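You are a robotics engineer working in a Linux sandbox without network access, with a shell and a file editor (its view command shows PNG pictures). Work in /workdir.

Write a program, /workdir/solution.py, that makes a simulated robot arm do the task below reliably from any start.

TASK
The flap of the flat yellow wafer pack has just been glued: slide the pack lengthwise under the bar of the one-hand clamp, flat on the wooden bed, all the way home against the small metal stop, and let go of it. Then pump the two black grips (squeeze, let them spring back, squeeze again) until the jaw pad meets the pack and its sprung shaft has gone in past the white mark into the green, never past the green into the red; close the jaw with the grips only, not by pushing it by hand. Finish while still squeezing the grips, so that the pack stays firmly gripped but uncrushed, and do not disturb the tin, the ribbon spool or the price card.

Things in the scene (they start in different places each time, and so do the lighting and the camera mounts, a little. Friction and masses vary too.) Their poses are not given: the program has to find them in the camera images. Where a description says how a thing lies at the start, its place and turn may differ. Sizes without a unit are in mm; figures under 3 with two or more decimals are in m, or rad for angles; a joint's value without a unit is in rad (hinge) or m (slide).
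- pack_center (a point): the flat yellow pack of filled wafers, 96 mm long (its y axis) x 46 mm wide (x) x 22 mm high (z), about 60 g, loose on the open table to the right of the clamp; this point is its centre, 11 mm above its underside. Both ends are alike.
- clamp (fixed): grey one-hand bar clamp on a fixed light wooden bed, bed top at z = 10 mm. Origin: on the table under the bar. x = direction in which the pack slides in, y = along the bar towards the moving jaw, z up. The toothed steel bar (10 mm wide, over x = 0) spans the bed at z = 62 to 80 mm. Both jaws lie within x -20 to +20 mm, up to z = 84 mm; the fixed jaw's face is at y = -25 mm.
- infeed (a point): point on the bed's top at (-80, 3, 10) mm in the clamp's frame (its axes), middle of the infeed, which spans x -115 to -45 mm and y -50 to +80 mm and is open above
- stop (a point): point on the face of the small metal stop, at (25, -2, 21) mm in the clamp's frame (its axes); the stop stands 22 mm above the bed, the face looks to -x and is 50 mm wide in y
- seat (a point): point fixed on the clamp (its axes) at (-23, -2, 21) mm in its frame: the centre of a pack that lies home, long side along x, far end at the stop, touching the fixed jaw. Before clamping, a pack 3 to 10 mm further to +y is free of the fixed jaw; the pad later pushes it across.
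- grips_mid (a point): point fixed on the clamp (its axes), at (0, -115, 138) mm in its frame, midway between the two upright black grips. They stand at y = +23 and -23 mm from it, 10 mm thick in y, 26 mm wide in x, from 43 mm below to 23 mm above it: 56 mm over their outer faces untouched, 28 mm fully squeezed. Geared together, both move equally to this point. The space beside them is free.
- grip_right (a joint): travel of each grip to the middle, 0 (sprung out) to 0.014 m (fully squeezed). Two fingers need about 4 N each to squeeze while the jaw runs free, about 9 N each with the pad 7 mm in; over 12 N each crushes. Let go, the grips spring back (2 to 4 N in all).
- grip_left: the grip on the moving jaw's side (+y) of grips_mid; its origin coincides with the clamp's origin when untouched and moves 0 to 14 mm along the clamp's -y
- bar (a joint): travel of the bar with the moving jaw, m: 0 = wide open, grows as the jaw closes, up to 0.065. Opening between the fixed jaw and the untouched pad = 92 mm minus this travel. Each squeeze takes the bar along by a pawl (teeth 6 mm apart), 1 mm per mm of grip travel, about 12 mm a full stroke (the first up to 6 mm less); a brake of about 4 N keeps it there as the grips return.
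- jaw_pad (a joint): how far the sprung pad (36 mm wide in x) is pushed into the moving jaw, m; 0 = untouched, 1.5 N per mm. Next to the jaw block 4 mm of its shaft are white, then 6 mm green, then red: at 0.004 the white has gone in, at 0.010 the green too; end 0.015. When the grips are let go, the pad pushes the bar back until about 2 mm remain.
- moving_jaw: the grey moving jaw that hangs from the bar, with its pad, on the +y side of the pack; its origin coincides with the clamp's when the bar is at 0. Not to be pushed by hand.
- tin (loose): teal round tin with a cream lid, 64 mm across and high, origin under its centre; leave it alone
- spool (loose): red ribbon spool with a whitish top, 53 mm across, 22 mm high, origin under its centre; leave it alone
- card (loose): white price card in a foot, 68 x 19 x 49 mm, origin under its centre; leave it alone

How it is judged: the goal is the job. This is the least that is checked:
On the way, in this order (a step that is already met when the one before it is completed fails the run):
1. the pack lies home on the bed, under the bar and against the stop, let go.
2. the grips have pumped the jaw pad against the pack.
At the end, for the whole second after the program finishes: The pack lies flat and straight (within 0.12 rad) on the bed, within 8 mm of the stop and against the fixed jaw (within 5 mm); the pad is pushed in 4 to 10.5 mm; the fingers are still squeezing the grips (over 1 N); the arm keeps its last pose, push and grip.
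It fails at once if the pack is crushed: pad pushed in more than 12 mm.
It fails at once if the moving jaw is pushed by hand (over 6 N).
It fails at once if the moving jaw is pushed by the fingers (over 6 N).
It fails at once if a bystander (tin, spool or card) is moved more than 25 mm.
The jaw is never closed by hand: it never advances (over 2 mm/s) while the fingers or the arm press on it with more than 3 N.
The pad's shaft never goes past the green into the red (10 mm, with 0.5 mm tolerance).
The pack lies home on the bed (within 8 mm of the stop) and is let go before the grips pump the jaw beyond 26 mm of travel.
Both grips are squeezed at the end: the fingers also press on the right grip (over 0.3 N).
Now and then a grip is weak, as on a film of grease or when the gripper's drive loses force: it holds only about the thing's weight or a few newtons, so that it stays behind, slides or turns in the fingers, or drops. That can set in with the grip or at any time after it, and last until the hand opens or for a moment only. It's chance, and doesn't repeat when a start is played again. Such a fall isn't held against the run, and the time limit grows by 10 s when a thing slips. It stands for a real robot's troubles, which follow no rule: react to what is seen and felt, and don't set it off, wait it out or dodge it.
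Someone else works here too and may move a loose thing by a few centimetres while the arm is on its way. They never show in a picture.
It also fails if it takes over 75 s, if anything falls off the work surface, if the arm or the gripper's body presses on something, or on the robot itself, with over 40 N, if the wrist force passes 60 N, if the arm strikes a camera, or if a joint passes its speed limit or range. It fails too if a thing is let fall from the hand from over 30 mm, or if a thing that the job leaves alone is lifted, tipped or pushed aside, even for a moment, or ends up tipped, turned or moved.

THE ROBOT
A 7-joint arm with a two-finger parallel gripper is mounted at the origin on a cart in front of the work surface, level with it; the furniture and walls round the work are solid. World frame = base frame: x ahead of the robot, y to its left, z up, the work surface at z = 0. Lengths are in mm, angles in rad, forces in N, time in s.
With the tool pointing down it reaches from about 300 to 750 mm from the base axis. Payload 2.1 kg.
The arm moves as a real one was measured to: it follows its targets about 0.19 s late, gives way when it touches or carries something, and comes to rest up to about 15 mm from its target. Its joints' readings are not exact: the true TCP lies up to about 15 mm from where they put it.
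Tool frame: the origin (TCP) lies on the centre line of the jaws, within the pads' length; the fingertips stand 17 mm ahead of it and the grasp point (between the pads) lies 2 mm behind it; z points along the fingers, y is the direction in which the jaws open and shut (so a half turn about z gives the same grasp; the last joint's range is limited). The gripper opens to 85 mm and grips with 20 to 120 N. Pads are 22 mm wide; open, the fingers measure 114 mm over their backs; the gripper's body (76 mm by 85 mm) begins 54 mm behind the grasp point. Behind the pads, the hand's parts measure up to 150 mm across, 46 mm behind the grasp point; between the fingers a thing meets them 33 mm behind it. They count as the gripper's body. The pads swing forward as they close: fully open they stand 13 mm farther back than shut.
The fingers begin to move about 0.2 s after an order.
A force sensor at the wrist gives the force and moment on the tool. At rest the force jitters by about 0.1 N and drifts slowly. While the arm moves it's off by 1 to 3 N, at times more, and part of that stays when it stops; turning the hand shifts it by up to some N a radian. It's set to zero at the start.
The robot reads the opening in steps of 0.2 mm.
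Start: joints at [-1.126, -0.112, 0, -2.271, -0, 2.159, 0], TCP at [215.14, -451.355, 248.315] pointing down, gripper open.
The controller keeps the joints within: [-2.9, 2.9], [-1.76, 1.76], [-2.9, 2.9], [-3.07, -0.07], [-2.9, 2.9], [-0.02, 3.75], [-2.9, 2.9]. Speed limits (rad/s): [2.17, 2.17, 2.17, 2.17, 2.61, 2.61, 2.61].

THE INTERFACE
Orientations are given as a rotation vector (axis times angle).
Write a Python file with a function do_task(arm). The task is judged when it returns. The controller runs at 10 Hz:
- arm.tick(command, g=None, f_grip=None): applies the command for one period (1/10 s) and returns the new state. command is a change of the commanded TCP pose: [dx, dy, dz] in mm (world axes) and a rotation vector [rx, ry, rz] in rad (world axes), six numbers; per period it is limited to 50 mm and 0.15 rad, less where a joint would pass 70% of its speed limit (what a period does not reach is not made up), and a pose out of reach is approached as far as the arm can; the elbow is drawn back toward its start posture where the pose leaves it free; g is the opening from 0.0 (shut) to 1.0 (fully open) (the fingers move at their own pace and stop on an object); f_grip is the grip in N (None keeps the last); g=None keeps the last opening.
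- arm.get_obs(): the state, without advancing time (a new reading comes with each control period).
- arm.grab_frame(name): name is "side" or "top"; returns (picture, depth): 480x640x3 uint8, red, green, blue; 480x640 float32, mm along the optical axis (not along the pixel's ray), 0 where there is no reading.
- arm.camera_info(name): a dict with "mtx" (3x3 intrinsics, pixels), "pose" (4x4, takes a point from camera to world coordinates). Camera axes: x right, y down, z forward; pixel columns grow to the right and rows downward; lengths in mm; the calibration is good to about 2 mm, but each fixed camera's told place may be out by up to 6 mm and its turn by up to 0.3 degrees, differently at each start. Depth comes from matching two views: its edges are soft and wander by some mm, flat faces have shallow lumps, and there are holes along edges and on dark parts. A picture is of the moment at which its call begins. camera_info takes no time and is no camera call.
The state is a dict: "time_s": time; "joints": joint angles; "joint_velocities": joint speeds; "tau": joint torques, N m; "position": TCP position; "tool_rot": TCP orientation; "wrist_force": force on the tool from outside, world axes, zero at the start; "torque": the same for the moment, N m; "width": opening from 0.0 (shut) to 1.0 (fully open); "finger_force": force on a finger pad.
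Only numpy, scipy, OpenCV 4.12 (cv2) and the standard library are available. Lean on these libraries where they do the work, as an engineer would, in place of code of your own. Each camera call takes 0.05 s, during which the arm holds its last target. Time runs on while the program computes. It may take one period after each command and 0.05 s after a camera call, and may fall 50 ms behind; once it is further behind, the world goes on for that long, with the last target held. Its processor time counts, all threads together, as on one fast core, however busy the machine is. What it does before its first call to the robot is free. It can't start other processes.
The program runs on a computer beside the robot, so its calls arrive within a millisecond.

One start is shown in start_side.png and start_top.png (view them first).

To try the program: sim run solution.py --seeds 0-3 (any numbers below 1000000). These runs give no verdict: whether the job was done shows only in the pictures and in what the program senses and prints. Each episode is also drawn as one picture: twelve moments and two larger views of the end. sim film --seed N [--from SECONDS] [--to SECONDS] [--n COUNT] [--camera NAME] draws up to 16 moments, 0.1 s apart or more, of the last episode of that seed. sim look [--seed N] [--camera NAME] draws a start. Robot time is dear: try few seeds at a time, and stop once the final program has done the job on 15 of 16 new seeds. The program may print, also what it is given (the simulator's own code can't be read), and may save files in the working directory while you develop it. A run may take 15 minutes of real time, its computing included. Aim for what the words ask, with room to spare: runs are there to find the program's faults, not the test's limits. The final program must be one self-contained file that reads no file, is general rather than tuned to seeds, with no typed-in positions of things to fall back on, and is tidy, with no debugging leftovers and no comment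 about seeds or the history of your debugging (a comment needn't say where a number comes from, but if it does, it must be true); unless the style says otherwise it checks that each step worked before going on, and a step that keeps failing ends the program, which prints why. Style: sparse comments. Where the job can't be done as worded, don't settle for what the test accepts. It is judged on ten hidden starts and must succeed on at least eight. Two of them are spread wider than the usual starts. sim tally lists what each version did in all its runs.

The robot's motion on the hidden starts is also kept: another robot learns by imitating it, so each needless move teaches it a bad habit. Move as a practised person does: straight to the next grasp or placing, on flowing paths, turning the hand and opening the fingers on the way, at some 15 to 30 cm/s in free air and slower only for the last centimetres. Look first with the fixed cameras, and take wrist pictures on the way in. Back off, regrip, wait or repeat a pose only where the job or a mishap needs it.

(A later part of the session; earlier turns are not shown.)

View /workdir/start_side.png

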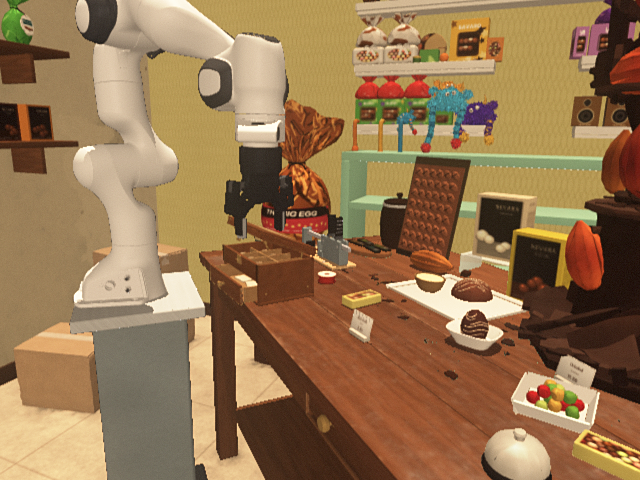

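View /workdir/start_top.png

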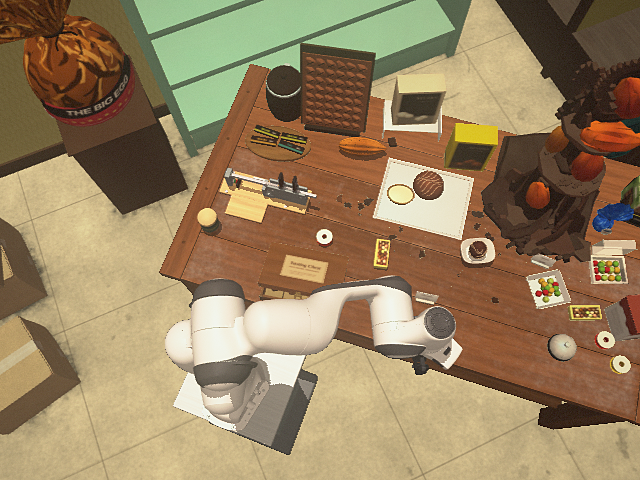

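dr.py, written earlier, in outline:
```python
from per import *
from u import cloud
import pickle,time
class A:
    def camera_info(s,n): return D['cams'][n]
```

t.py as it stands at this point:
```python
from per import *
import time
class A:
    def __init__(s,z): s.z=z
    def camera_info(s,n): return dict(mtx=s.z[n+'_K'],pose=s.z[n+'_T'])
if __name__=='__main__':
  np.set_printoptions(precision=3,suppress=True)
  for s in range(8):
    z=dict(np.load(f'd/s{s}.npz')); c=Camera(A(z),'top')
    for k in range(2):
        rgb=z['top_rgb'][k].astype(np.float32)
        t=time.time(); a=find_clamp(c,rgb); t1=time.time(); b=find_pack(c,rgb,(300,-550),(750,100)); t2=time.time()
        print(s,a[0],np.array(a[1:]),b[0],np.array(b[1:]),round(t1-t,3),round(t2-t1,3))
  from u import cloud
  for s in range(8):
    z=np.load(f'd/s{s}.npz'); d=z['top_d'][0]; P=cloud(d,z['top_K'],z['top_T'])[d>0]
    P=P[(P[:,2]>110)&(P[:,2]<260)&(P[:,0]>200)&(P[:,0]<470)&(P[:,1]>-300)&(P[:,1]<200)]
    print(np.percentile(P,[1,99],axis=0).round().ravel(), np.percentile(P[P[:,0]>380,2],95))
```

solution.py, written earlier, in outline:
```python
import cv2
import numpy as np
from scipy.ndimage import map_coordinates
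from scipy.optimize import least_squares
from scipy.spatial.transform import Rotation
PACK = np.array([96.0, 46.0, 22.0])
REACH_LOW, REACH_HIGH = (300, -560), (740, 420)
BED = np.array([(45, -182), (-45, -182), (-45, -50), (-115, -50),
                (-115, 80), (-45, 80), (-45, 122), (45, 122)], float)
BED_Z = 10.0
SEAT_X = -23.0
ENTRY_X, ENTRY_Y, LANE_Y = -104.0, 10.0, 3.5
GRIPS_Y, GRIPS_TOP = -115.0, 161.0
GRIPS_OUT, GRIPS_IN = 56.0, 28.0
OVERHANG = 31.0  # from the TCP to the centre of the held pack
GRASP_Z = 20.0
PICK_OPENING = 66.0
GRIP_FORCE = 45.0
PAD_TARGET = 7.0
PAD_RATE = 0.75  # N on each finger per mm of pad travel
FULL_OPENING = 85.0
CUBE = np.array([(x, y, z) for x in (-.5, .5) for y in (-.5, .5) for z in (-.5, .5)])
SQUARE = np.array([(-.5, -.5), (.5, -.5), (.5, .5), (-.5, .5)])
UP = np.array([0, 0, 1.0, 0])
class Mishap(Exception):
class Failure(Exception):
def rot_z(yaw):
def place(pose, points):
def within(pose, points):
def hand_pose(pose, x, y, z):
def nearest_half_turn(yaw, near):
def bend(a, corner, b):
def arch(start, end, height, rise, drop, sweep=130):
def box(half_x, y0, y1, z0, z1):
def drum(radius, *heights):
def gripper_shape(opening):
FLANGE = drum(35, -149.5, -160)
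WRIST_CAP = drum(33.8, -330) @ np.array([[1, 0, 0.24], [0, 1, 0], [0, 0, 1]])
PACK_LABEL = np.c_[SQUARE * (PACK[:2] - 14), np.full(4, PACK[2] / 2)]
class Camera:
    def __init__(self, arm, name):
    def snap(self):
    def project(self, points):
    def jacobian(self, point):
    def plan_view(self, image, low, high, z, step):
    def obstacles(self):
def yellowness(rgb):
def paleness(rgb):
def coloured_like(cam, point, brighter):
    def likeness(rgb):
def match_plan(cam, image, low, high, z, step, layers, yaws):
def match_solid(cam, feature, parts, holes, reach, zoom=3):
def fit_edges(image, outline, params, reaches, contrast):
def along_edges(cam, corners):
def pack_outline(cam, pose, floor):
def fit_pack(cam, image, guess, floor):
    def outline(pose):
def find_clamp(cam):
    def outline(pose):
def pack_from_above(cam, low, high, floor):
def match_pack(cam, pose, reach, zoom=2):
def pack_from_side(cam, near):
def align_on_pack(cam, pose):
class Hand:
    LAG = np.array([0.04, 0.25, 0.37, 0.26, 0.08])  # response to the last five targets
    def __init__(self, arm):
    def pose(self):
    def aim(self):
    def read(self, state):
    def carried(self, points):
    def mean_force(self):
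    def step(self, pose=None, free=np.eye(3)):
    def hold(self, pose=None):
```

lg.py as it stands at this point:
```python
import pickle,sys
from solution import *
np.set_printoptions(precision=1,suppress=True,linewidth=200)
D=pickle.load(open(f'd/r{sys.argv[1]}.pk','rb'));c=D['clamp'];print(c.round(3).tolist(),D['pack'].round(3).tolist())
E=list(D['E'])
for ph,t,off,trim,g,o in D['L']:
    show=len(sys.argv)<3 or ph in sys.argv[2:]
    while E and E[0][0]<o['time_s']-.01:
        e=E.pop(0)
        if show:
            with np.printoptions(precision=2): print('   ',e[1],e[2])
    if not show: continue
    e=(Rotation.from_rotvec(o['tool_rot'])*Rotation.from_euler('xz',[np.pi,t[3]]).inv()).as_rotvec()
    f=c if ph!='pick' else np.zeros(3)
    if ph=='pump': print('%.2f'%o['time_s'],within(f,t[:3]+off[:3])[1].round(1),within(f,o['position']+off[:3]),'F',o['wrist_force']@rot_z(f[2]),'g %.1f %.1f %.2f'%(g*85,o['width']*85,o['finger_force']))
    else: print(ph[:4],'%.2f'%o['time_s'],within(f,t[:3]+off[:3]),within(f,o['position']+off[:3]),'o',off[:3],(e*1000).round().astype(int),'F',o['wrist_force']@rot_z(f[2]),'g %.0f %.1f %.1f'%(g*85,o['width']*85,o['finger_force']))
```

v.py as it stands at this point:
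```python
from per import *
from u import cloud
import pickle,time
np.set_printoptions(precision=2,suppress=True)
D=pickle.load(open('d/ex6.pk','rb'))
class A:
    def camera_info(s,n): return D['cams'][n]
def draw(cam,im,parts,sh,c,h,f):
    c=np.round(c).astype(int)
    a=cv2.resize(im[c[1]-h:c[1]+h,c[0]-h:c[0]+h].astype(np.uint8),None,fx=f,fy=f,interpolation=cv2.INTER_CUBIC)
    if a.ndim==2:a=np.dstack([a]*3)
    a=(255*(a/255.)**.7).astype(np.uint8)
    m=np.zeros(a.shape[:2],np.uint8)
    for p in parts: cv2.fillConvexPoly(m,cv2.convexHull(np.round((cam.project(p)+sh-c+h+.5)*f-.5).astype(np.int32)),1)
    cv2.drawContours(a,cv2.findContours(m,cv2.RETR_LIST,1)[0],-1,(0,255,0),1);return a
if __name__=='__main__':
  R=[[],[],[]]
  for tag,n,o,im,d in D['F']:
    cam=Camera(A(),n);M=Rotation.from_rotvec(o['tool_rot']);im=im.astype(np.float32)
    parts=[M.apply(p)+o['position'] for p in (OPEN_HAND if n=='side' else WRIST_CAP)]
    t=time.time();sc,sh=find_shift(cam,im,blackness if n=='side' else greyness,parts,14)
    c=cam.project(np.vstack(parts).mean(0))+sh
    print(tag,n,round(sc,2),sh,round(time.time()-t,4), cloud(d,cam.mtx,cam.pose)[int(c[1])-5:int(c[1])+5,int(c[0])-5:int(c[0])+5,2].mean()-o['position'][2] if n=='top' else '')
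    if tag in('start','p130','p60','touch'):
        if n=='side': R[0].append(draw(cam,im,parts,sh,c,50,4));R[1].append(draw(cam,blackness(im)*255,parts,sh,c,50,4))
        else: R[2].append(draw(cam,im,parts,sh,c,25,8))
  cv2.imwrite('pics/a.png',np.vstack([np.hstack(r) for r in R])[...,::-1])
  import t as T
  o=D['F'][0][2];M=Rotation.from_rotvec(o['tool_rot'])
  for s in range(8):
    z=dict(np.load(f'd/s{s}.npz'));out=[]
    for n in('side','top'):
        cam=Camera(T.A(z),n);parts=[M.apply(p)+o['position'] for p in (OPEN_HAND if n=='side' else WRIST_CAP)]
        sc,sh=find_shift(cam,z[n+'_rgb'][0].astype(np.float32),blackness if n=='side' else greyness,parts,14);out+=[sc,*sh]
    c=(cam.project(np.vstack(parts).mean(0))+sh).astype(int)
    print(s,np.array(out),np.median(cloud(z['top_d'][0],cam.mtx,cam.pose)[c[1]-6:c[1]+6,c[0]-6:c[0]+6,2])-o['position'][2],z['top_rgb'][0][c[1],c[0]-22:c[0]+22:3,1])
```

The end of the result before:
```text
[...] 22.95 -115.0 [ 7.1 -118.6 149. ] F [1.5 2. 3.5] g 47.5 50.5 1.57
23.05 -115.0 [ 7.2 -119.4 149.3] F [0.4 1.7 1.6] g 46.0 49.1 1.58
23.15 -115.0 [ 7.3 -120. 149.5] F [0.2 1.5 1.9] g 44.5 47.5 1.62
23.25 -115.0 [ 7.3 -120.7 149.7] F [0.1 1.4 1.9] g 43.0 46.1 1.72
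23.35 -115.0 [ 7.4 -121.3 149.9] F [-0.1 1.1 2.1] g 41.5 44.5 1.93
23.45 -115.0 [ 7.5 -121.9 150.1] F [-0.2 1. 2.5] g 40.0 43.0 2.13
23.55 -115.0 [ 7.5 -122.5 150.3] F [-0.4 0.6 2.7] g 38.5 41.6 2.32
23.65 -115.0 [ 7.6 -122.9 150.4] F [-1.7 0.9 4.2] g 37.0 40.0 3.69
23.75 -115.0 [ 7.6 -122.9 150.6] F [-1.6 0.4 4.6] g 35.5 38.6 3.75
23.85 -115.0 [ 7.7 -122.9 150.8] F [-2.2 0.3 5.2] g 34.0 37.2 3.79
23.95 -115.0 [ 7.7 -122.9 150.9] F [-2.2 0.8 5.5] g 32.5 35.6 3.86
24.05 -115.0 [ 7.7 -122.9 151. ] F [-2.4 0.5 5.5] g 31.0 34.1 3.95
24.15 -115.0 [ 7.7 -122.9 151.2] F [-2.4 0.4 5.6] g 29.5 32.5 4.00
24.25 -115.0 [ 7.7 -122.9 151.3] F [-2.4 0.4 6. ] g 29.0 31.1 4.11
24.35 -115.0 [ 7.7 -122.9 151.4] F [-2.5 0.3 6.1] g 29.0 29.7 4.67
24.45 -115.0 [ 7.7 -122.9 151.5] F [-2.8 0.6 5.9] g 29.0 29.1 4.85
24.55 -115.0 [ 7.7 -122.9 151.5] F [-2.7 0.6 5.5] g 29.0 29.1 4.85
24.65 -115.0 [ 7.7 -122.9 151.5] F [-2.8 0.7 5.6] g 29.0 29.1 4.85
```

```bash
cd /workdir; cat > sh.py <<'E'
import pickle,sys
from solution import *
# usage: seed cam t0 t1 [clamp]
D=pickle.load(open(f'd/r{sys.argv[1]}.pk','rb'))
class A:
    def camera_info(s,n): return D['cams'][n]
R=[]
for ph,n,o,off,im,_ in D['F']:
    if sys.argv[2] not in(n,'both') or not float(sys.argv[3])<=o['time_s']<=float(sys.argv[4]):continue
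    cl=len(sys.argv)>5
    c=np.round(Camera(A(),n).project(place(D['clamp'],(-20,0,40)) if cl else o['position']+[20,0,0])).astype(int);h=45
    a=cv2.resize(cv2.getRectSubPix(im,(2*h,2*h),tuple(c.astype(float))),(320,320),interpolation=cv2.INTER_CUBIC)
    cv2.putText(a,ph+' %.2f'%o['time_s'],(3,15),0,.6,(0,255,255),2);R.append(a)
if len(R)>20:R=[R[int(i)] for i in np.linspace(0,len(R)-1,20)]
while len(R)%5:R.append(R[0]*0)
cv2.imwrite('pics/a.png',np.vstack([np.hstack(R[i:i+5]) for i in range(0,len(R),5)])[...,::-1])
E
python3 sh.py 1 top 9 99 c; cp pics/a.png pics/b.png; python3 sh.py 1 side 1.5 8
```

View /workdir/pics/a.png

View /workdir/pics/b.png

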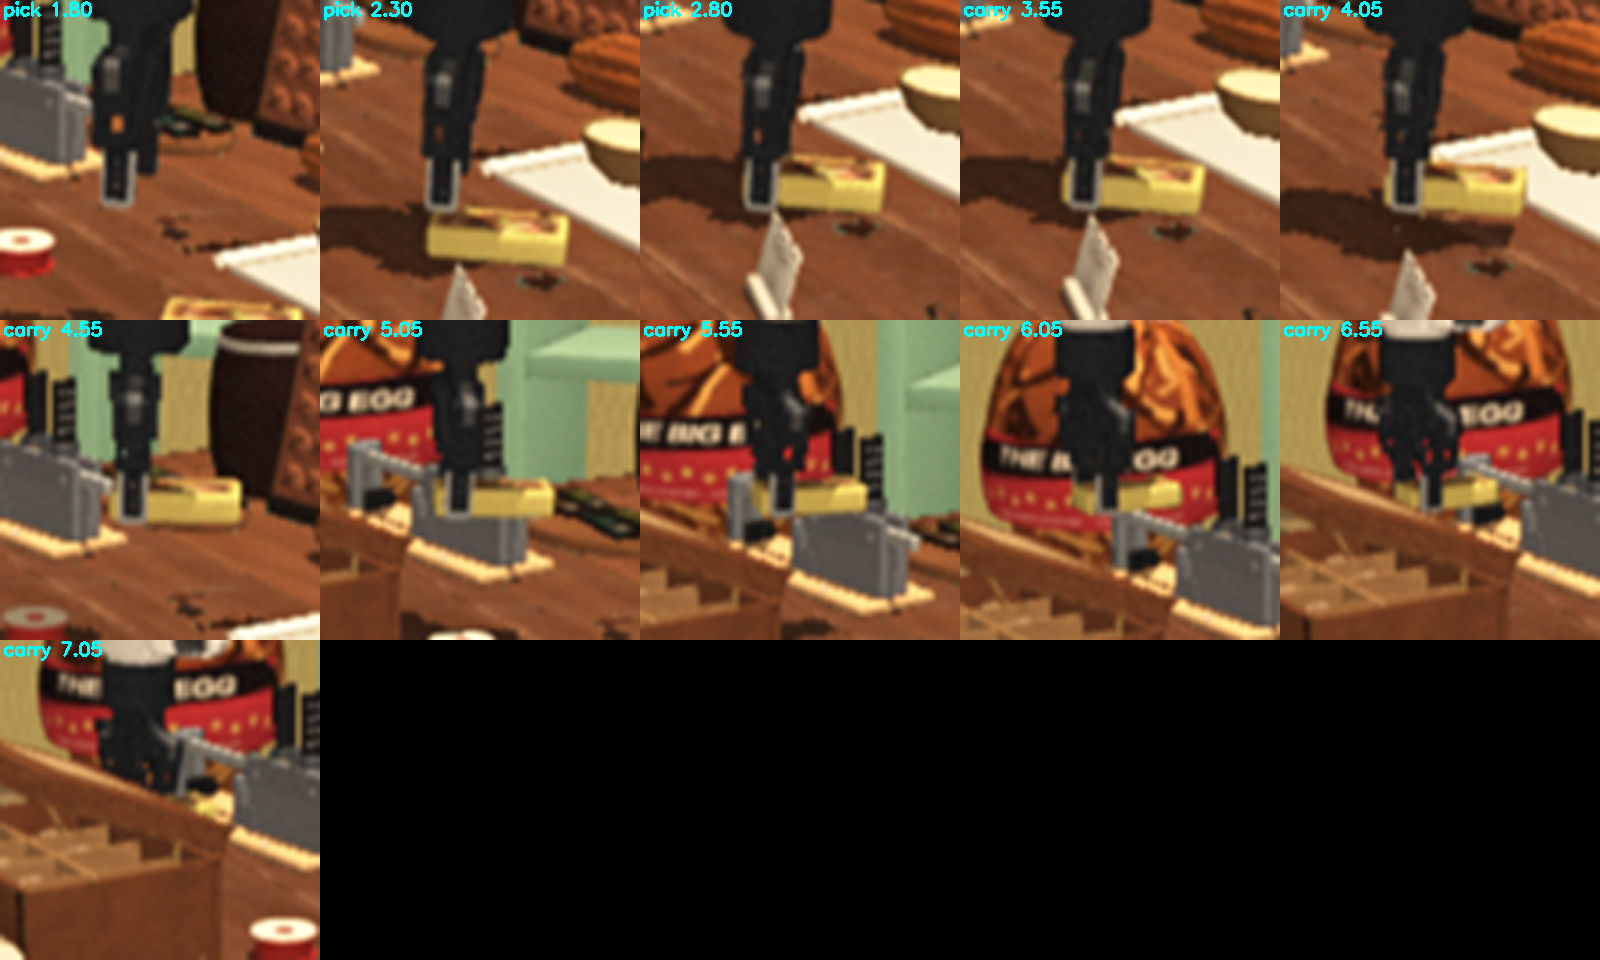

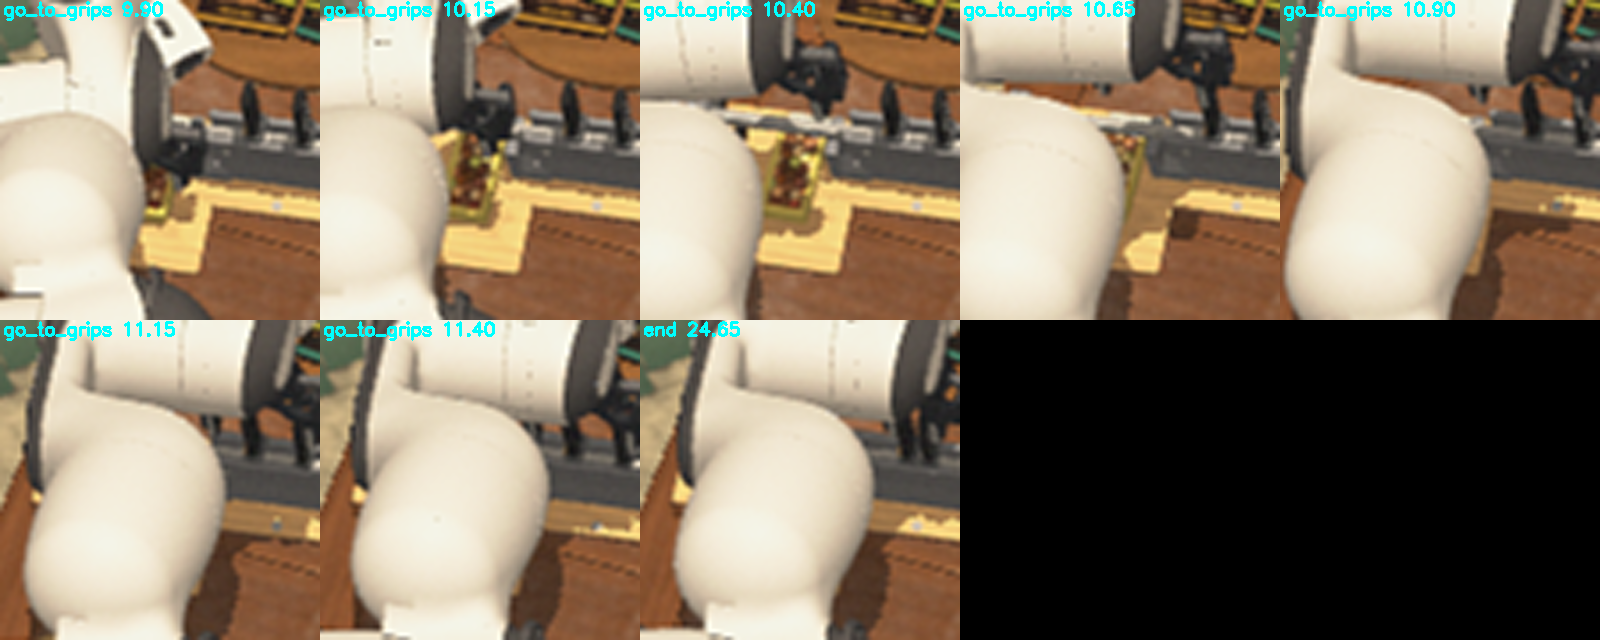

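```bash
cd /workdir; cat > v.py <<'E'
import pickle,sys
from solution import *
from dr import draw
np.set_printoptions(precision=2,suppress=True,linewidth=200)
D=pickle.load(open('d/r1.pk','rb'));D6=pickle.load(open('d/ex6.pk','rb'))
for ph,t,off,trim,g,o in D['L'][:100:3]: print(ph,o['time_s'],trim[:3],trim[3:]*1000)
R=[]
for DD,F in((D,[(f[1],f[2],f[4]) for f in D['F']]),(D6,[(f[1],f[2],f[3]) for f in D6['F']])):
  class A:
    def camera_info(s,n): return DD['cams'][n]
  for n,o,im in F:
    if n!='top':continue
    cam=Camera(A(),n);cam.rgb=im;M=Rotation.from_rotvec(o['tool_rot']);car=lambda p:M.apply(p)+o['position']
    cap=[car(WRIST_CAP@rot_z(o['joints'][6]))]
    s1,sh1=match_solid(cam,coloured_like(cam,cap[0].mean(0),50),cap,[],13)
    cam.mtx[:2,2]+=sh1*.83
    P=[car(p) for p in gripper_shape(o['width']*85)]
    s2,sh2=match_solid(cam,coloured_like(cam,cap[0].mean(0),-5),P,[],5)
    print('%.2f %.2f'%(o['time_s'],s1),sh1,'%.3f'%s2,sh2,sh2+sh1*.83)
    R.append(draw(cam,im,P,sh2,cam.project(o['position']+[0,0,50]),27,4))
while len(R)%7:R.append(R[0]*0)
cv2.imwrite('pics/a.png',np.vstack([np.hstack(R[i:i+7]) for i in range(0,len(R),7)])[...,::-1])
E
python3 v.py
```

View /workdir/pics/a.png

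```text
pick 0.2 [0. 0. 0.] [0. 0. 0.]
pick 0.55 [ 1.22  0.26 -0.4 ] [-1.53 -0.92  0.79]
pick 0.95 [ 5.3  -1.96 -1.55] [-4.07 -4.87 -3.12]
pick 1.3 [ 6.4  -7.08 -1.09] [-6.81 -5.38 -5.87]
pick 1.7 [ 7.   -9.75 -1.89] [-10.76  -2.35  -5.75]
pick 2.05 [ 9.2  -9.54 -3.72] [-13.15  -2.4   -4.18]
pick 2.45 [ 8.59 -9.97 -2.25] [-18.77  -3.63  -4.15]
pick 2.8 [ 7.87 -7.46  0.64] [-23.36  -5.75  -2.5 ]
pick 3.15 [ 6.56 -5.05  1.04] [-22.13  -7.68  -3.65]
carry 3.45 [ 5.19 -3.28  0.36] [-18.09  -8.69  -5.83]
carry 3.8 [ 1.88 -0.64 -2.29] [-9.79 -8.36 -7.07]
carry 4.2 [-3.75  3.3   6.14] [-1.73 -2.31 -1.15]
carry 4.55 [-12.83  10.01   9.8 ] [6.32 5.85 6.77]
carry 4.95 [-13.76   3.8    5.  ] [6.06 1.32 4.97]
carry 5.3 [-6.76  0.    5.41] [  2.02 -14.43  -1.13]
carry 5.7 [-2.33 -1.21  5.91] [ -1.15 -21.41  -7.88]
carry 6.05 [ 3.43 -0.85  3.81] [ -5.2  -20.99  -6.01]
carry 6.45 [10.28  1.31 -2.63] [ -2.38 -14.53  -4.72]
carry 6.8 [12.72  2.85 -4.11] [ -2.34 -15.3   -3.69]
carry 7.2 [10.46  4.66  0.41] [ -3.82 -20.92  -2.47]
slide_home 7.5 [8.98 4.9  0.82] [ -1.74 -20.18  -4.49]
slide_home 7.8 [9.08 4.41 0.82] [  3.8  -16.29  -6.82]
slide_home 8.1 [8.92 5.21 0.82] [ 5.82 -5.96  0.14]
slide_home 8.4 [8.78 5.93 0.82] [2.03 5.99 6.99]
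slide_home 8.7 [8.91 5.28 0.82] [-0.64 11.92  9.99]
slide_home 9.0 [9.05 4.57 0.82] [-1.9  14.17 10.2 ]
slide_home 9.3 [9.08 4.42 0.82] [-1.73 13.4   9.76]
go_to_grips 9.6 [ 6.81  4.2  -0.03] [-0.67 11.04  9.18]
go_to_grips 9.9 [1.   2.64 3.51] [-1.26 10.15  8.76]
go_to_grips 10.3 [-6.02 -0.17  9.76] [-0.67 10.92  8.77]
go_to_grips 10.65 [-5.6  -1.94  4.01] [ 4.18 17.12  8.53]
go_to_grips 11.05 [ 1.25  4.38 -1.96] [10.02 17.07 10.87]
go_to_grips 11.4 [ 7.75  7.96 -0.23] [14.71  0.63 11.49]
pump 11.75 [8.26 7.71 2.67] [16.86 -9.7  10.04]
0.00 0.70 [-3.33  0.33] 0.081 [-4.    0.33] [-6.77  0.61]
0.55 0.71 [-3.33  0.67] 0.082 [-4.   -0.33] [-6.77  0.22]
1.05 0.72 [-3.33  0.67] 0.074 [-0.67 -1.  ] [-3.43 -0.45]
1.55 0.71 [-3.67  0.67] 0.136 [-4.67  0.67] [-7.71  1.22]
2.05 0.71 [-3.67  1.  ] 0.115 [-2.67  0.  ] [-5.71  0.83]
2.55 0.71 [-3.67  1.  ] 0.100 [-3.33  1.  ] [-6.38  1.83]
3.80 0.71 [-3.67  1.  ] 0.127 [-3.33  2.67] [-6.38  3.5 ]
4.30 0.71 [-3.67  1.  ] 0.143 [-3.33  2.33] [-6.38  3.16]
4.80 0.72 [-3.33  1.  ] 0.145 [-2.33  1.67] [-5.1  2.5]
5.30 0.68 [-3.33  1.  ] 0.126 [-0.67  2.  ] [-3.43  2.83]
5.80 0.72 [-3.    0.67] 0.083 [ 0.67 -0.33] [-1.82  0.22]
6.30 0.72 [-3.33  0.67] 0.078 [0.33 5.  ] [-2.43  5.55]
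6.80 0.70 [-3.33  1.  ] 0.087 [ 2.67 -5.  ] [-0.1  -4.17]
9.90 0.71 [-3.  1.] 0.120 [0.33 2.  ] [-2.16  2.83]
10.15 0.71 [-3.  1.] 0.113 [0.   2.33] [-2.49  3.16]
10.40 0.70 [-3.33  1.  ] 0.121 [-0.33  2.  ] [-3.1   2.83]
10.65 0.72 [-3.33  0.67] 0.125 [-2.    2.67] [-4.77  3.22]
10.90 0.71 [-3.  1.] 0.123 [-2.67  0.67] [-5.16  1.5 ]
11.15 0.70 [-3.  1.] 0.085 [-3.  5.] [-5.49  5.83]
11.40 0.71 [-3.  1.] 0.079 [-2.33  2.  ] [-4.82  2.83]
24.65 0.67 [-3.    1.33] 0.098 [-0.33 -1.  ] [-2.82  0.11]
0.00 0.65 [ 1.33 -0.67] 0.135 [-2.  1.] [-0.89  0.45]
2.40 0.67 [ 0.   -0.67] 0.190 [-1.67  1.  ] [-1.67  0.45]
3.90 0.69 [ 0.   -0.33] 0.192 [-1.33  1.  ] [-1.33  0.72]
5.10 0.70 [ 0.   -0.33] 0.181 [-1.67  0.67] [-1.67  0.39]
8.20 0.69 [ 0.   -0.33] 0.176 [-1.33  1.  ] [-1.33  0.72]
11.00 0.65 [ 0.   -0.33] 0.138 [-2.33  1.33] [-2.33  1.06]
12.90 0.72 [ 0.33 -0.67] 0.153 [-2.    2.33] [-1.72  1.78]
16.10 0.68 [-0.33  0.  ] 0.155 [-1.    3.33] [-1.28  3.33]
18.00 0.64 [0.   0.33] 0.133 [-0.67  3.33] [-0.67  3.61]
20.70 0.58 [0.   0.67] 0.143 [-0.67  3.  ] [-0.67  3.55]
26.30 0.64 [-0.33  0.67] 0.167 [-1.  3.] [-1.28  3.55]
31.20 0.72 [-0.33  0.33] 0.149 [-1.    3.33] [-1.28  3.61]
34.10 0.71 [-0.33  0.  ] 0.130 [0.67 2.33] [0.39 2.33]
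36.00 0.59 [-0.33  0.  ] 0.182 [-0.67  1.67] [-0.94  1.67]
```

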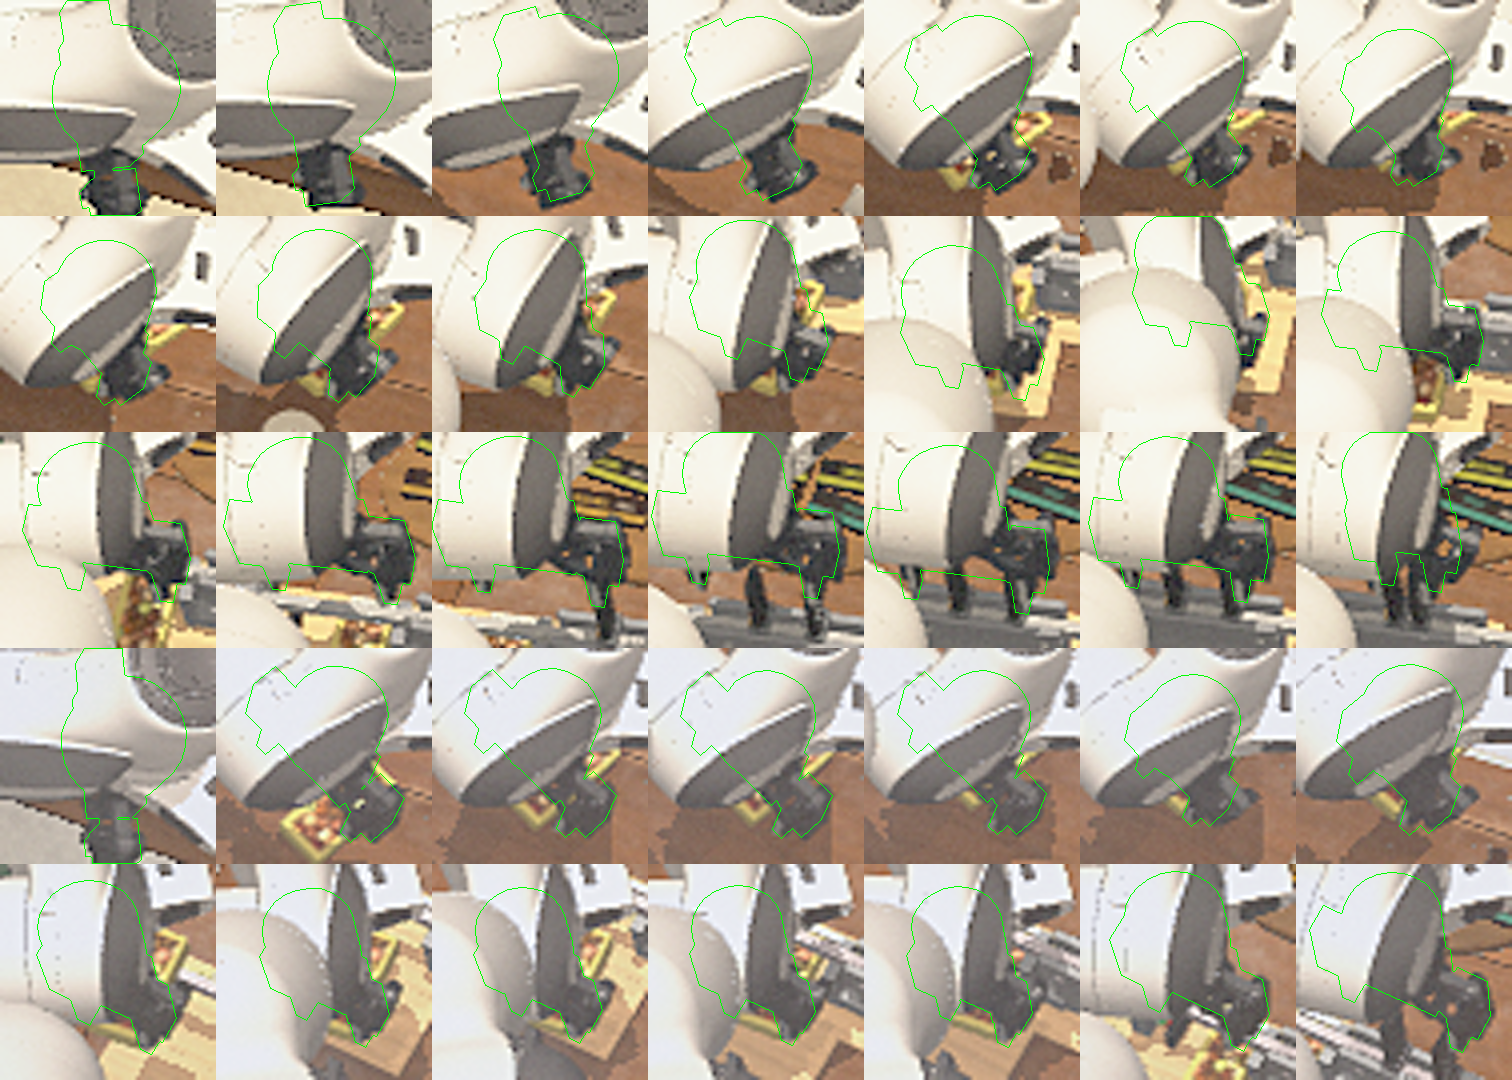

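```bash
cd /workdir; cat > v.py <<'E'
import pickle,sys
from solution import *
from dr import draw
np.set_printoptions(precision=2,suppress=True,linewidth=200)
D=pickle.load(open('d/r1.pk','rb'));D6=pickle.load(open('d/ex6.pk','rb'))
R=[]
def y2(rgb):
    r,g,b=cv2.split(rgb.astype(np.float32))
    return np.clip((g-b-1.1*np.abs(r-g)-0.2*g)/(0.15*g+4),0,1)
for DD,F,c,p in((D,[(f[1],f[2],f[4]) for f in D['F']],D['clamp'],D['pack']),(D6,[(f[1],f[2],f[3]) for f in D6['F']],D6['c'],D6['p'])):
  class A:
    def camera_info(s,n): return DD['cams'][n]
  cam=Camera(A(),'side');cam.rgb=F[1][2];align_on_pack(cam,p)
  R.append(draw(cam,cam.rgb,[place(p,CUBE*PACK+(0,0,11))],0,cam.project(place(p,(0,0,11))),32,5))
  for n,o,im in F[2:]:
    M=Rotation.from_rotvec(o['tool_rot']);car=lambda p:M.apply(p)+o['position'];t=round(o['time_s'],2)
    if n=='top':
        if t in(10.4,34.1):
            tc=Camera(A(),n);P=[place(c,CUBE*PACK+(-23,-2,21))];u=tc.project(P[0].mean(0))
            R+=[draw(tc,x,P,0,u,20,8) for x in (im,yellowness(im)*255,y2(im)*255)]
            u=tc.project(place(c,[(x,0,25) for x in range(-100,-55,3)])).round().astype(int);print(im[u[:,1],u[:,0]].tolist())
        continue
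    cam.rgb=im
    P=[car(p) for p in gripper_shape(o['width']*85)]
    s1,sh1=match_solid(cam,coloured_like(cam,P[-1].mean(0)-(0,0,8),70),P,[car(FLANGE)],13)
    s3,sh3=match_solid(cam,coloured_like(cam,P[-1].mean(0)-(0,0,8),70),[P[0],P[1],P[3],P[4]],[],13)
    Q=[car(q*(1,-1,-1)+(31,0,9)) for q in(CUBE*PACK,PACK_LABEL)]
    s2,sh2=match_solid(cam,yellowness,Q[:1],Q[1:],13)
    print(t,'%.2f'%s1,sh1,sh3,'%.2f'%s2,np.linalg.solve((cam.jacobian(o['position'])@M.as_matrix())[:,[0,2]],sh2-sh1)+(31,9), pack_from_side(cam,p) if o['width']>.6 and t<9 else '')
    if t in(2.8,4.55,8.2,12.9): R.append(draw(cam,im,P,sh1,cam.project(o['position']+[20,0,30]),32,5))
while len(R)%4:R.append(R[0]*0)
cv2.imwrite('pics/a.png',np.vstack([np.hstack(R[i:i+4]) for i in range(0,len(R),4)])[...,::-1])
E
python3 v.py
```

View /workdir/pics/a.png

```text
0.3 0.46 [-2.67 -0.33] [-2.67  0.  ] 0.04 [32.56  0.45] (array([ 569.41, -324.93,   -0.59]), np.float64(0.7058823529411765))
0.8 0.39 [-3.33  0.  ] [-3.33  0.  ] 0.04 [73.24 14.37] (array([ 569.45, -324.87,   -0.59]), np.float64(0.7176470588235294))
1.3 0.36 [-4.   -0.33] [-4.   -0.33] 0.05 [52.85 10.31] (array([ 569.4 , -324.94,   -0.59]), np.float64(0.7176470588235294))
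1.8 0.53 [-5.33 -0.33] [-6.  0.] 0.03 [12.47 12.17] (array([ 569.36, -324.92,   -0.6 ]), np.float64(0.7176470588235294))
2.3 0.53 [-6.   -0.67] [-6.33 -1.  ] 0.34 [32.14 45.17] (array([ 568.91, -325.13,   -0.59]), np.float64(0.6352941176470588))
2.8 0.51 [-6.33 -0.67] [-6.67 -0.67] 0.30 [30.14  8.18] (array([ 567.83, -325.19,   -0.61]), np.float64(0.4470588235294118))
3.55 0.48 [-6.33 -0.67] [-7. -1.] 0.32 [29.36 10.9 ] 
4.05 0.50 [-6.   -0.33] [-7.   -0.67] 0.31 [28.51 10.91] 
4.55 0.55 [-5.67 -0.33] [-6.67 -0.33] 0.33 [28.37  9.92] 
5.05 0.41 [-5.33 -0.67] [-5.33 -1.33] 0.37 [27.18 10.94] 
5.55 0.43 [-6. -1.] [-6.   -1.33] 0.37 [32.07 11.19] 
6.05 0.42 [-6.33 -0.67] [-6.33 -0.33] 0.39 [33.38 10.4 ] 
6.55 0.34 [-6.33 -0.67] [-6.33 -1.  ] 0.34 [32.26 11.57] 
7.05 0.23 [-5.67 -0.67] [ -6.67 -12.67] 0.12 [46.05  9.96] 
[[243, 204, 121], [246, 216, 131], [250, 225, 139], [255, 224, 135], [255, 215, 129], [255, 219, 131], [151, 109, 71], [159, 116, 75], [130, 108, 56], [125, 110, 54], [128, 110, 53], [164, 138, 67], [160, 130, 59], [108, 47, 32], [164, 71, 52]]
24.7 0.37 [-5.33  0.  ] [-7.  0.] 0.11 [106.58  61.63] 
2.45 0.53 [-1.    0.67] [-0.67  0.67] 0.03 [ -0.17 -16.2 ] (array([ 556.14, -307.38,   -0.44]), np.float64(0.6265060240963856))
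3.95 0.58 [-1.    0.33] [-1.    0.67] 0.30 [36.08 42.93] (array([ 556.14, -307.28,   -0.44]), np.float64(0.6385542168674698))
5.15 0.59 [-1.    0.33] [-1.33  0.67] 0.36 [32.76 27.87] (array([ 555.95, -306.8 ,   -0.44]), np.float64(0.6024096385542169))
8.25 0.55 [-1.    0.33] [-1.33  0.  ] 0.30 [33.92 -1.17] (array([ 556.15, -305.79,   -0.46]), np.float64(0.4578313253012048))
11.05 0.54 [-1.  0.] [-1.67  0.  ] 0.30 [30.16  9.02] 
12.95 0.54 [-1.33  0.67] [-1.67  0.67] 0.36 [30.18  9.01] 
16.15 0.45 [0.   1.33] [0.   1.33] 0.41 [28.62  7.73] 
18.05 0.42 [-0.33  1.  ] [-0.33 -7.33] 0.18 [29.78  8.93] 
20.75 0.34 [0.33 1.  ] [ 0.33 -0.33] 0.03 [27.36 -8.29] 
26.35 0.39 [0.33 1.33] [0.33 1.  ] 0.05 [-9.06 -5.41] 
31.25 0.35 [0.67 1.  ] [-0.67 -9.  ] 0.03 [-15.46  -7.61] 
[[180, 139, 99], [181, 137, 97], [170, 126, 94], [176, 134, 94], [176, 134, 94], [234, 215, 145], [231, 204, 138], [181, 129, 93], [188, 139, 103], [104, 94, 57], [185, 168, 91], [243, 242, 116], [242, 224, 110], [115, 67, 51], [161, 99, 72]]
34.15 0.46 [-0.67  1.33] [-0.33  1.33] 0.04 [79.97 -1.17] 
36.05 0.43 [-1.    1.33] [-1.    1.67] 0.07 [ 0.95 32.53]
```

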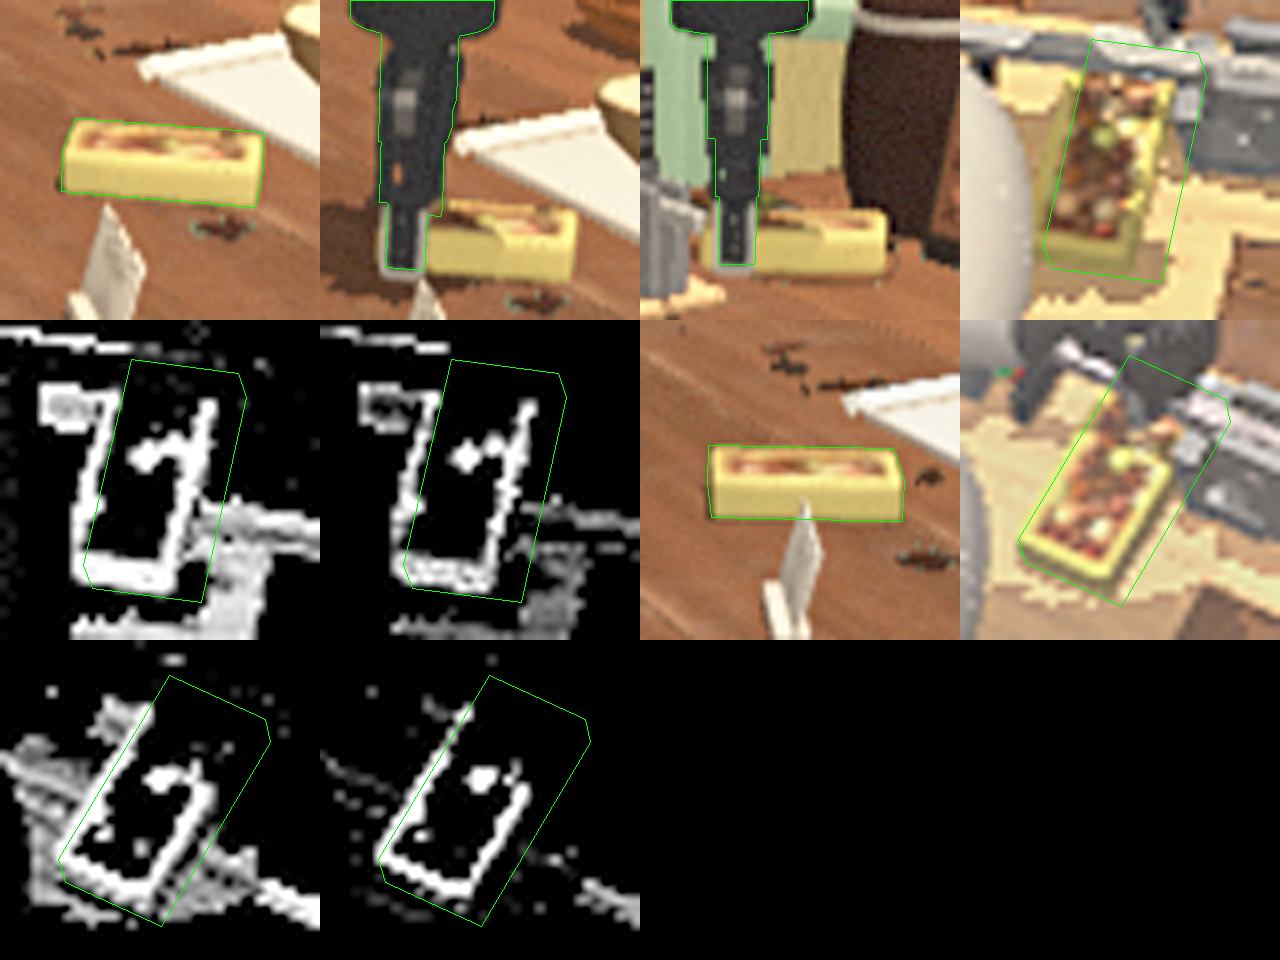

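```bash
cd /workdir; cat > v.py <<'E'
import pickle,sys
from solution import *
from dr import draw
import t as T
R=[]
G=[box(13,-115+y-5,-115+y+5,95,161) for y in(-23,23)]+[box(20,-35,-25,10,84),box(18,67,73,12,40)]
for s in range(4):
    z=dict(np.load(f'd/s{s}.npz'));cam=Camera(T.A(z),'top');cam.rgb=z['top_rgb'][0];c=find_clamp(cam)[0]
    R.append(draw(cam,cam.rgb,[place(c,g) for g in G]+[place(c,box(35,-50,80,10,10)+(-80,0,0))],0,cam.project(place(c,(-20,-20,50))),40,6))
D=pickle.load(open('d/r1.pk','rb'))
class A:
    def camera_info(s,n): return D['cams'][n]
cam=Camera(A(),'top');c=D['clamp']
for f in D['F']:
    o=f[2]
    if f[1]=='top' and round(o['time_s'],2) in(10.4,10.9,11.15,11.4,24.65):
        M=Rotation.from_rotvec(o['tool_rot']);P=[M.apply(p)+o['position']+f[3][:3]+(-8,0,0) for p in gripper_shape(o['width']*85)]
        R.append(draw(cam,f[4],P,0,cam.project(o['position']+(0,0,20)),24,10));print(o['joints'].round(3))
cv2.imwrite('pics/a.png',np.vstack([np.hstack(R[i:i+3]) for i in range(0,len(R),3)])[...,::-1])
E
python3 v.py
```

View /workdir/pics/a.png

```text
[ 0.32  0.31  0.08 -1.84 -0.04  2.15  0.23]
[ 0.22  0.35  0.02 -1.78 -0.01  2.11  0.05]
[ 0.21  0.42  0.01 -1.76 -0.01  2.15  0.03]
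[ 0.21  0.47  0.01 -1.75 -0.01  2.2   0.03]
[ 0.22  0.47  0.   -1.74 -0.01  2.22  0.03]
```

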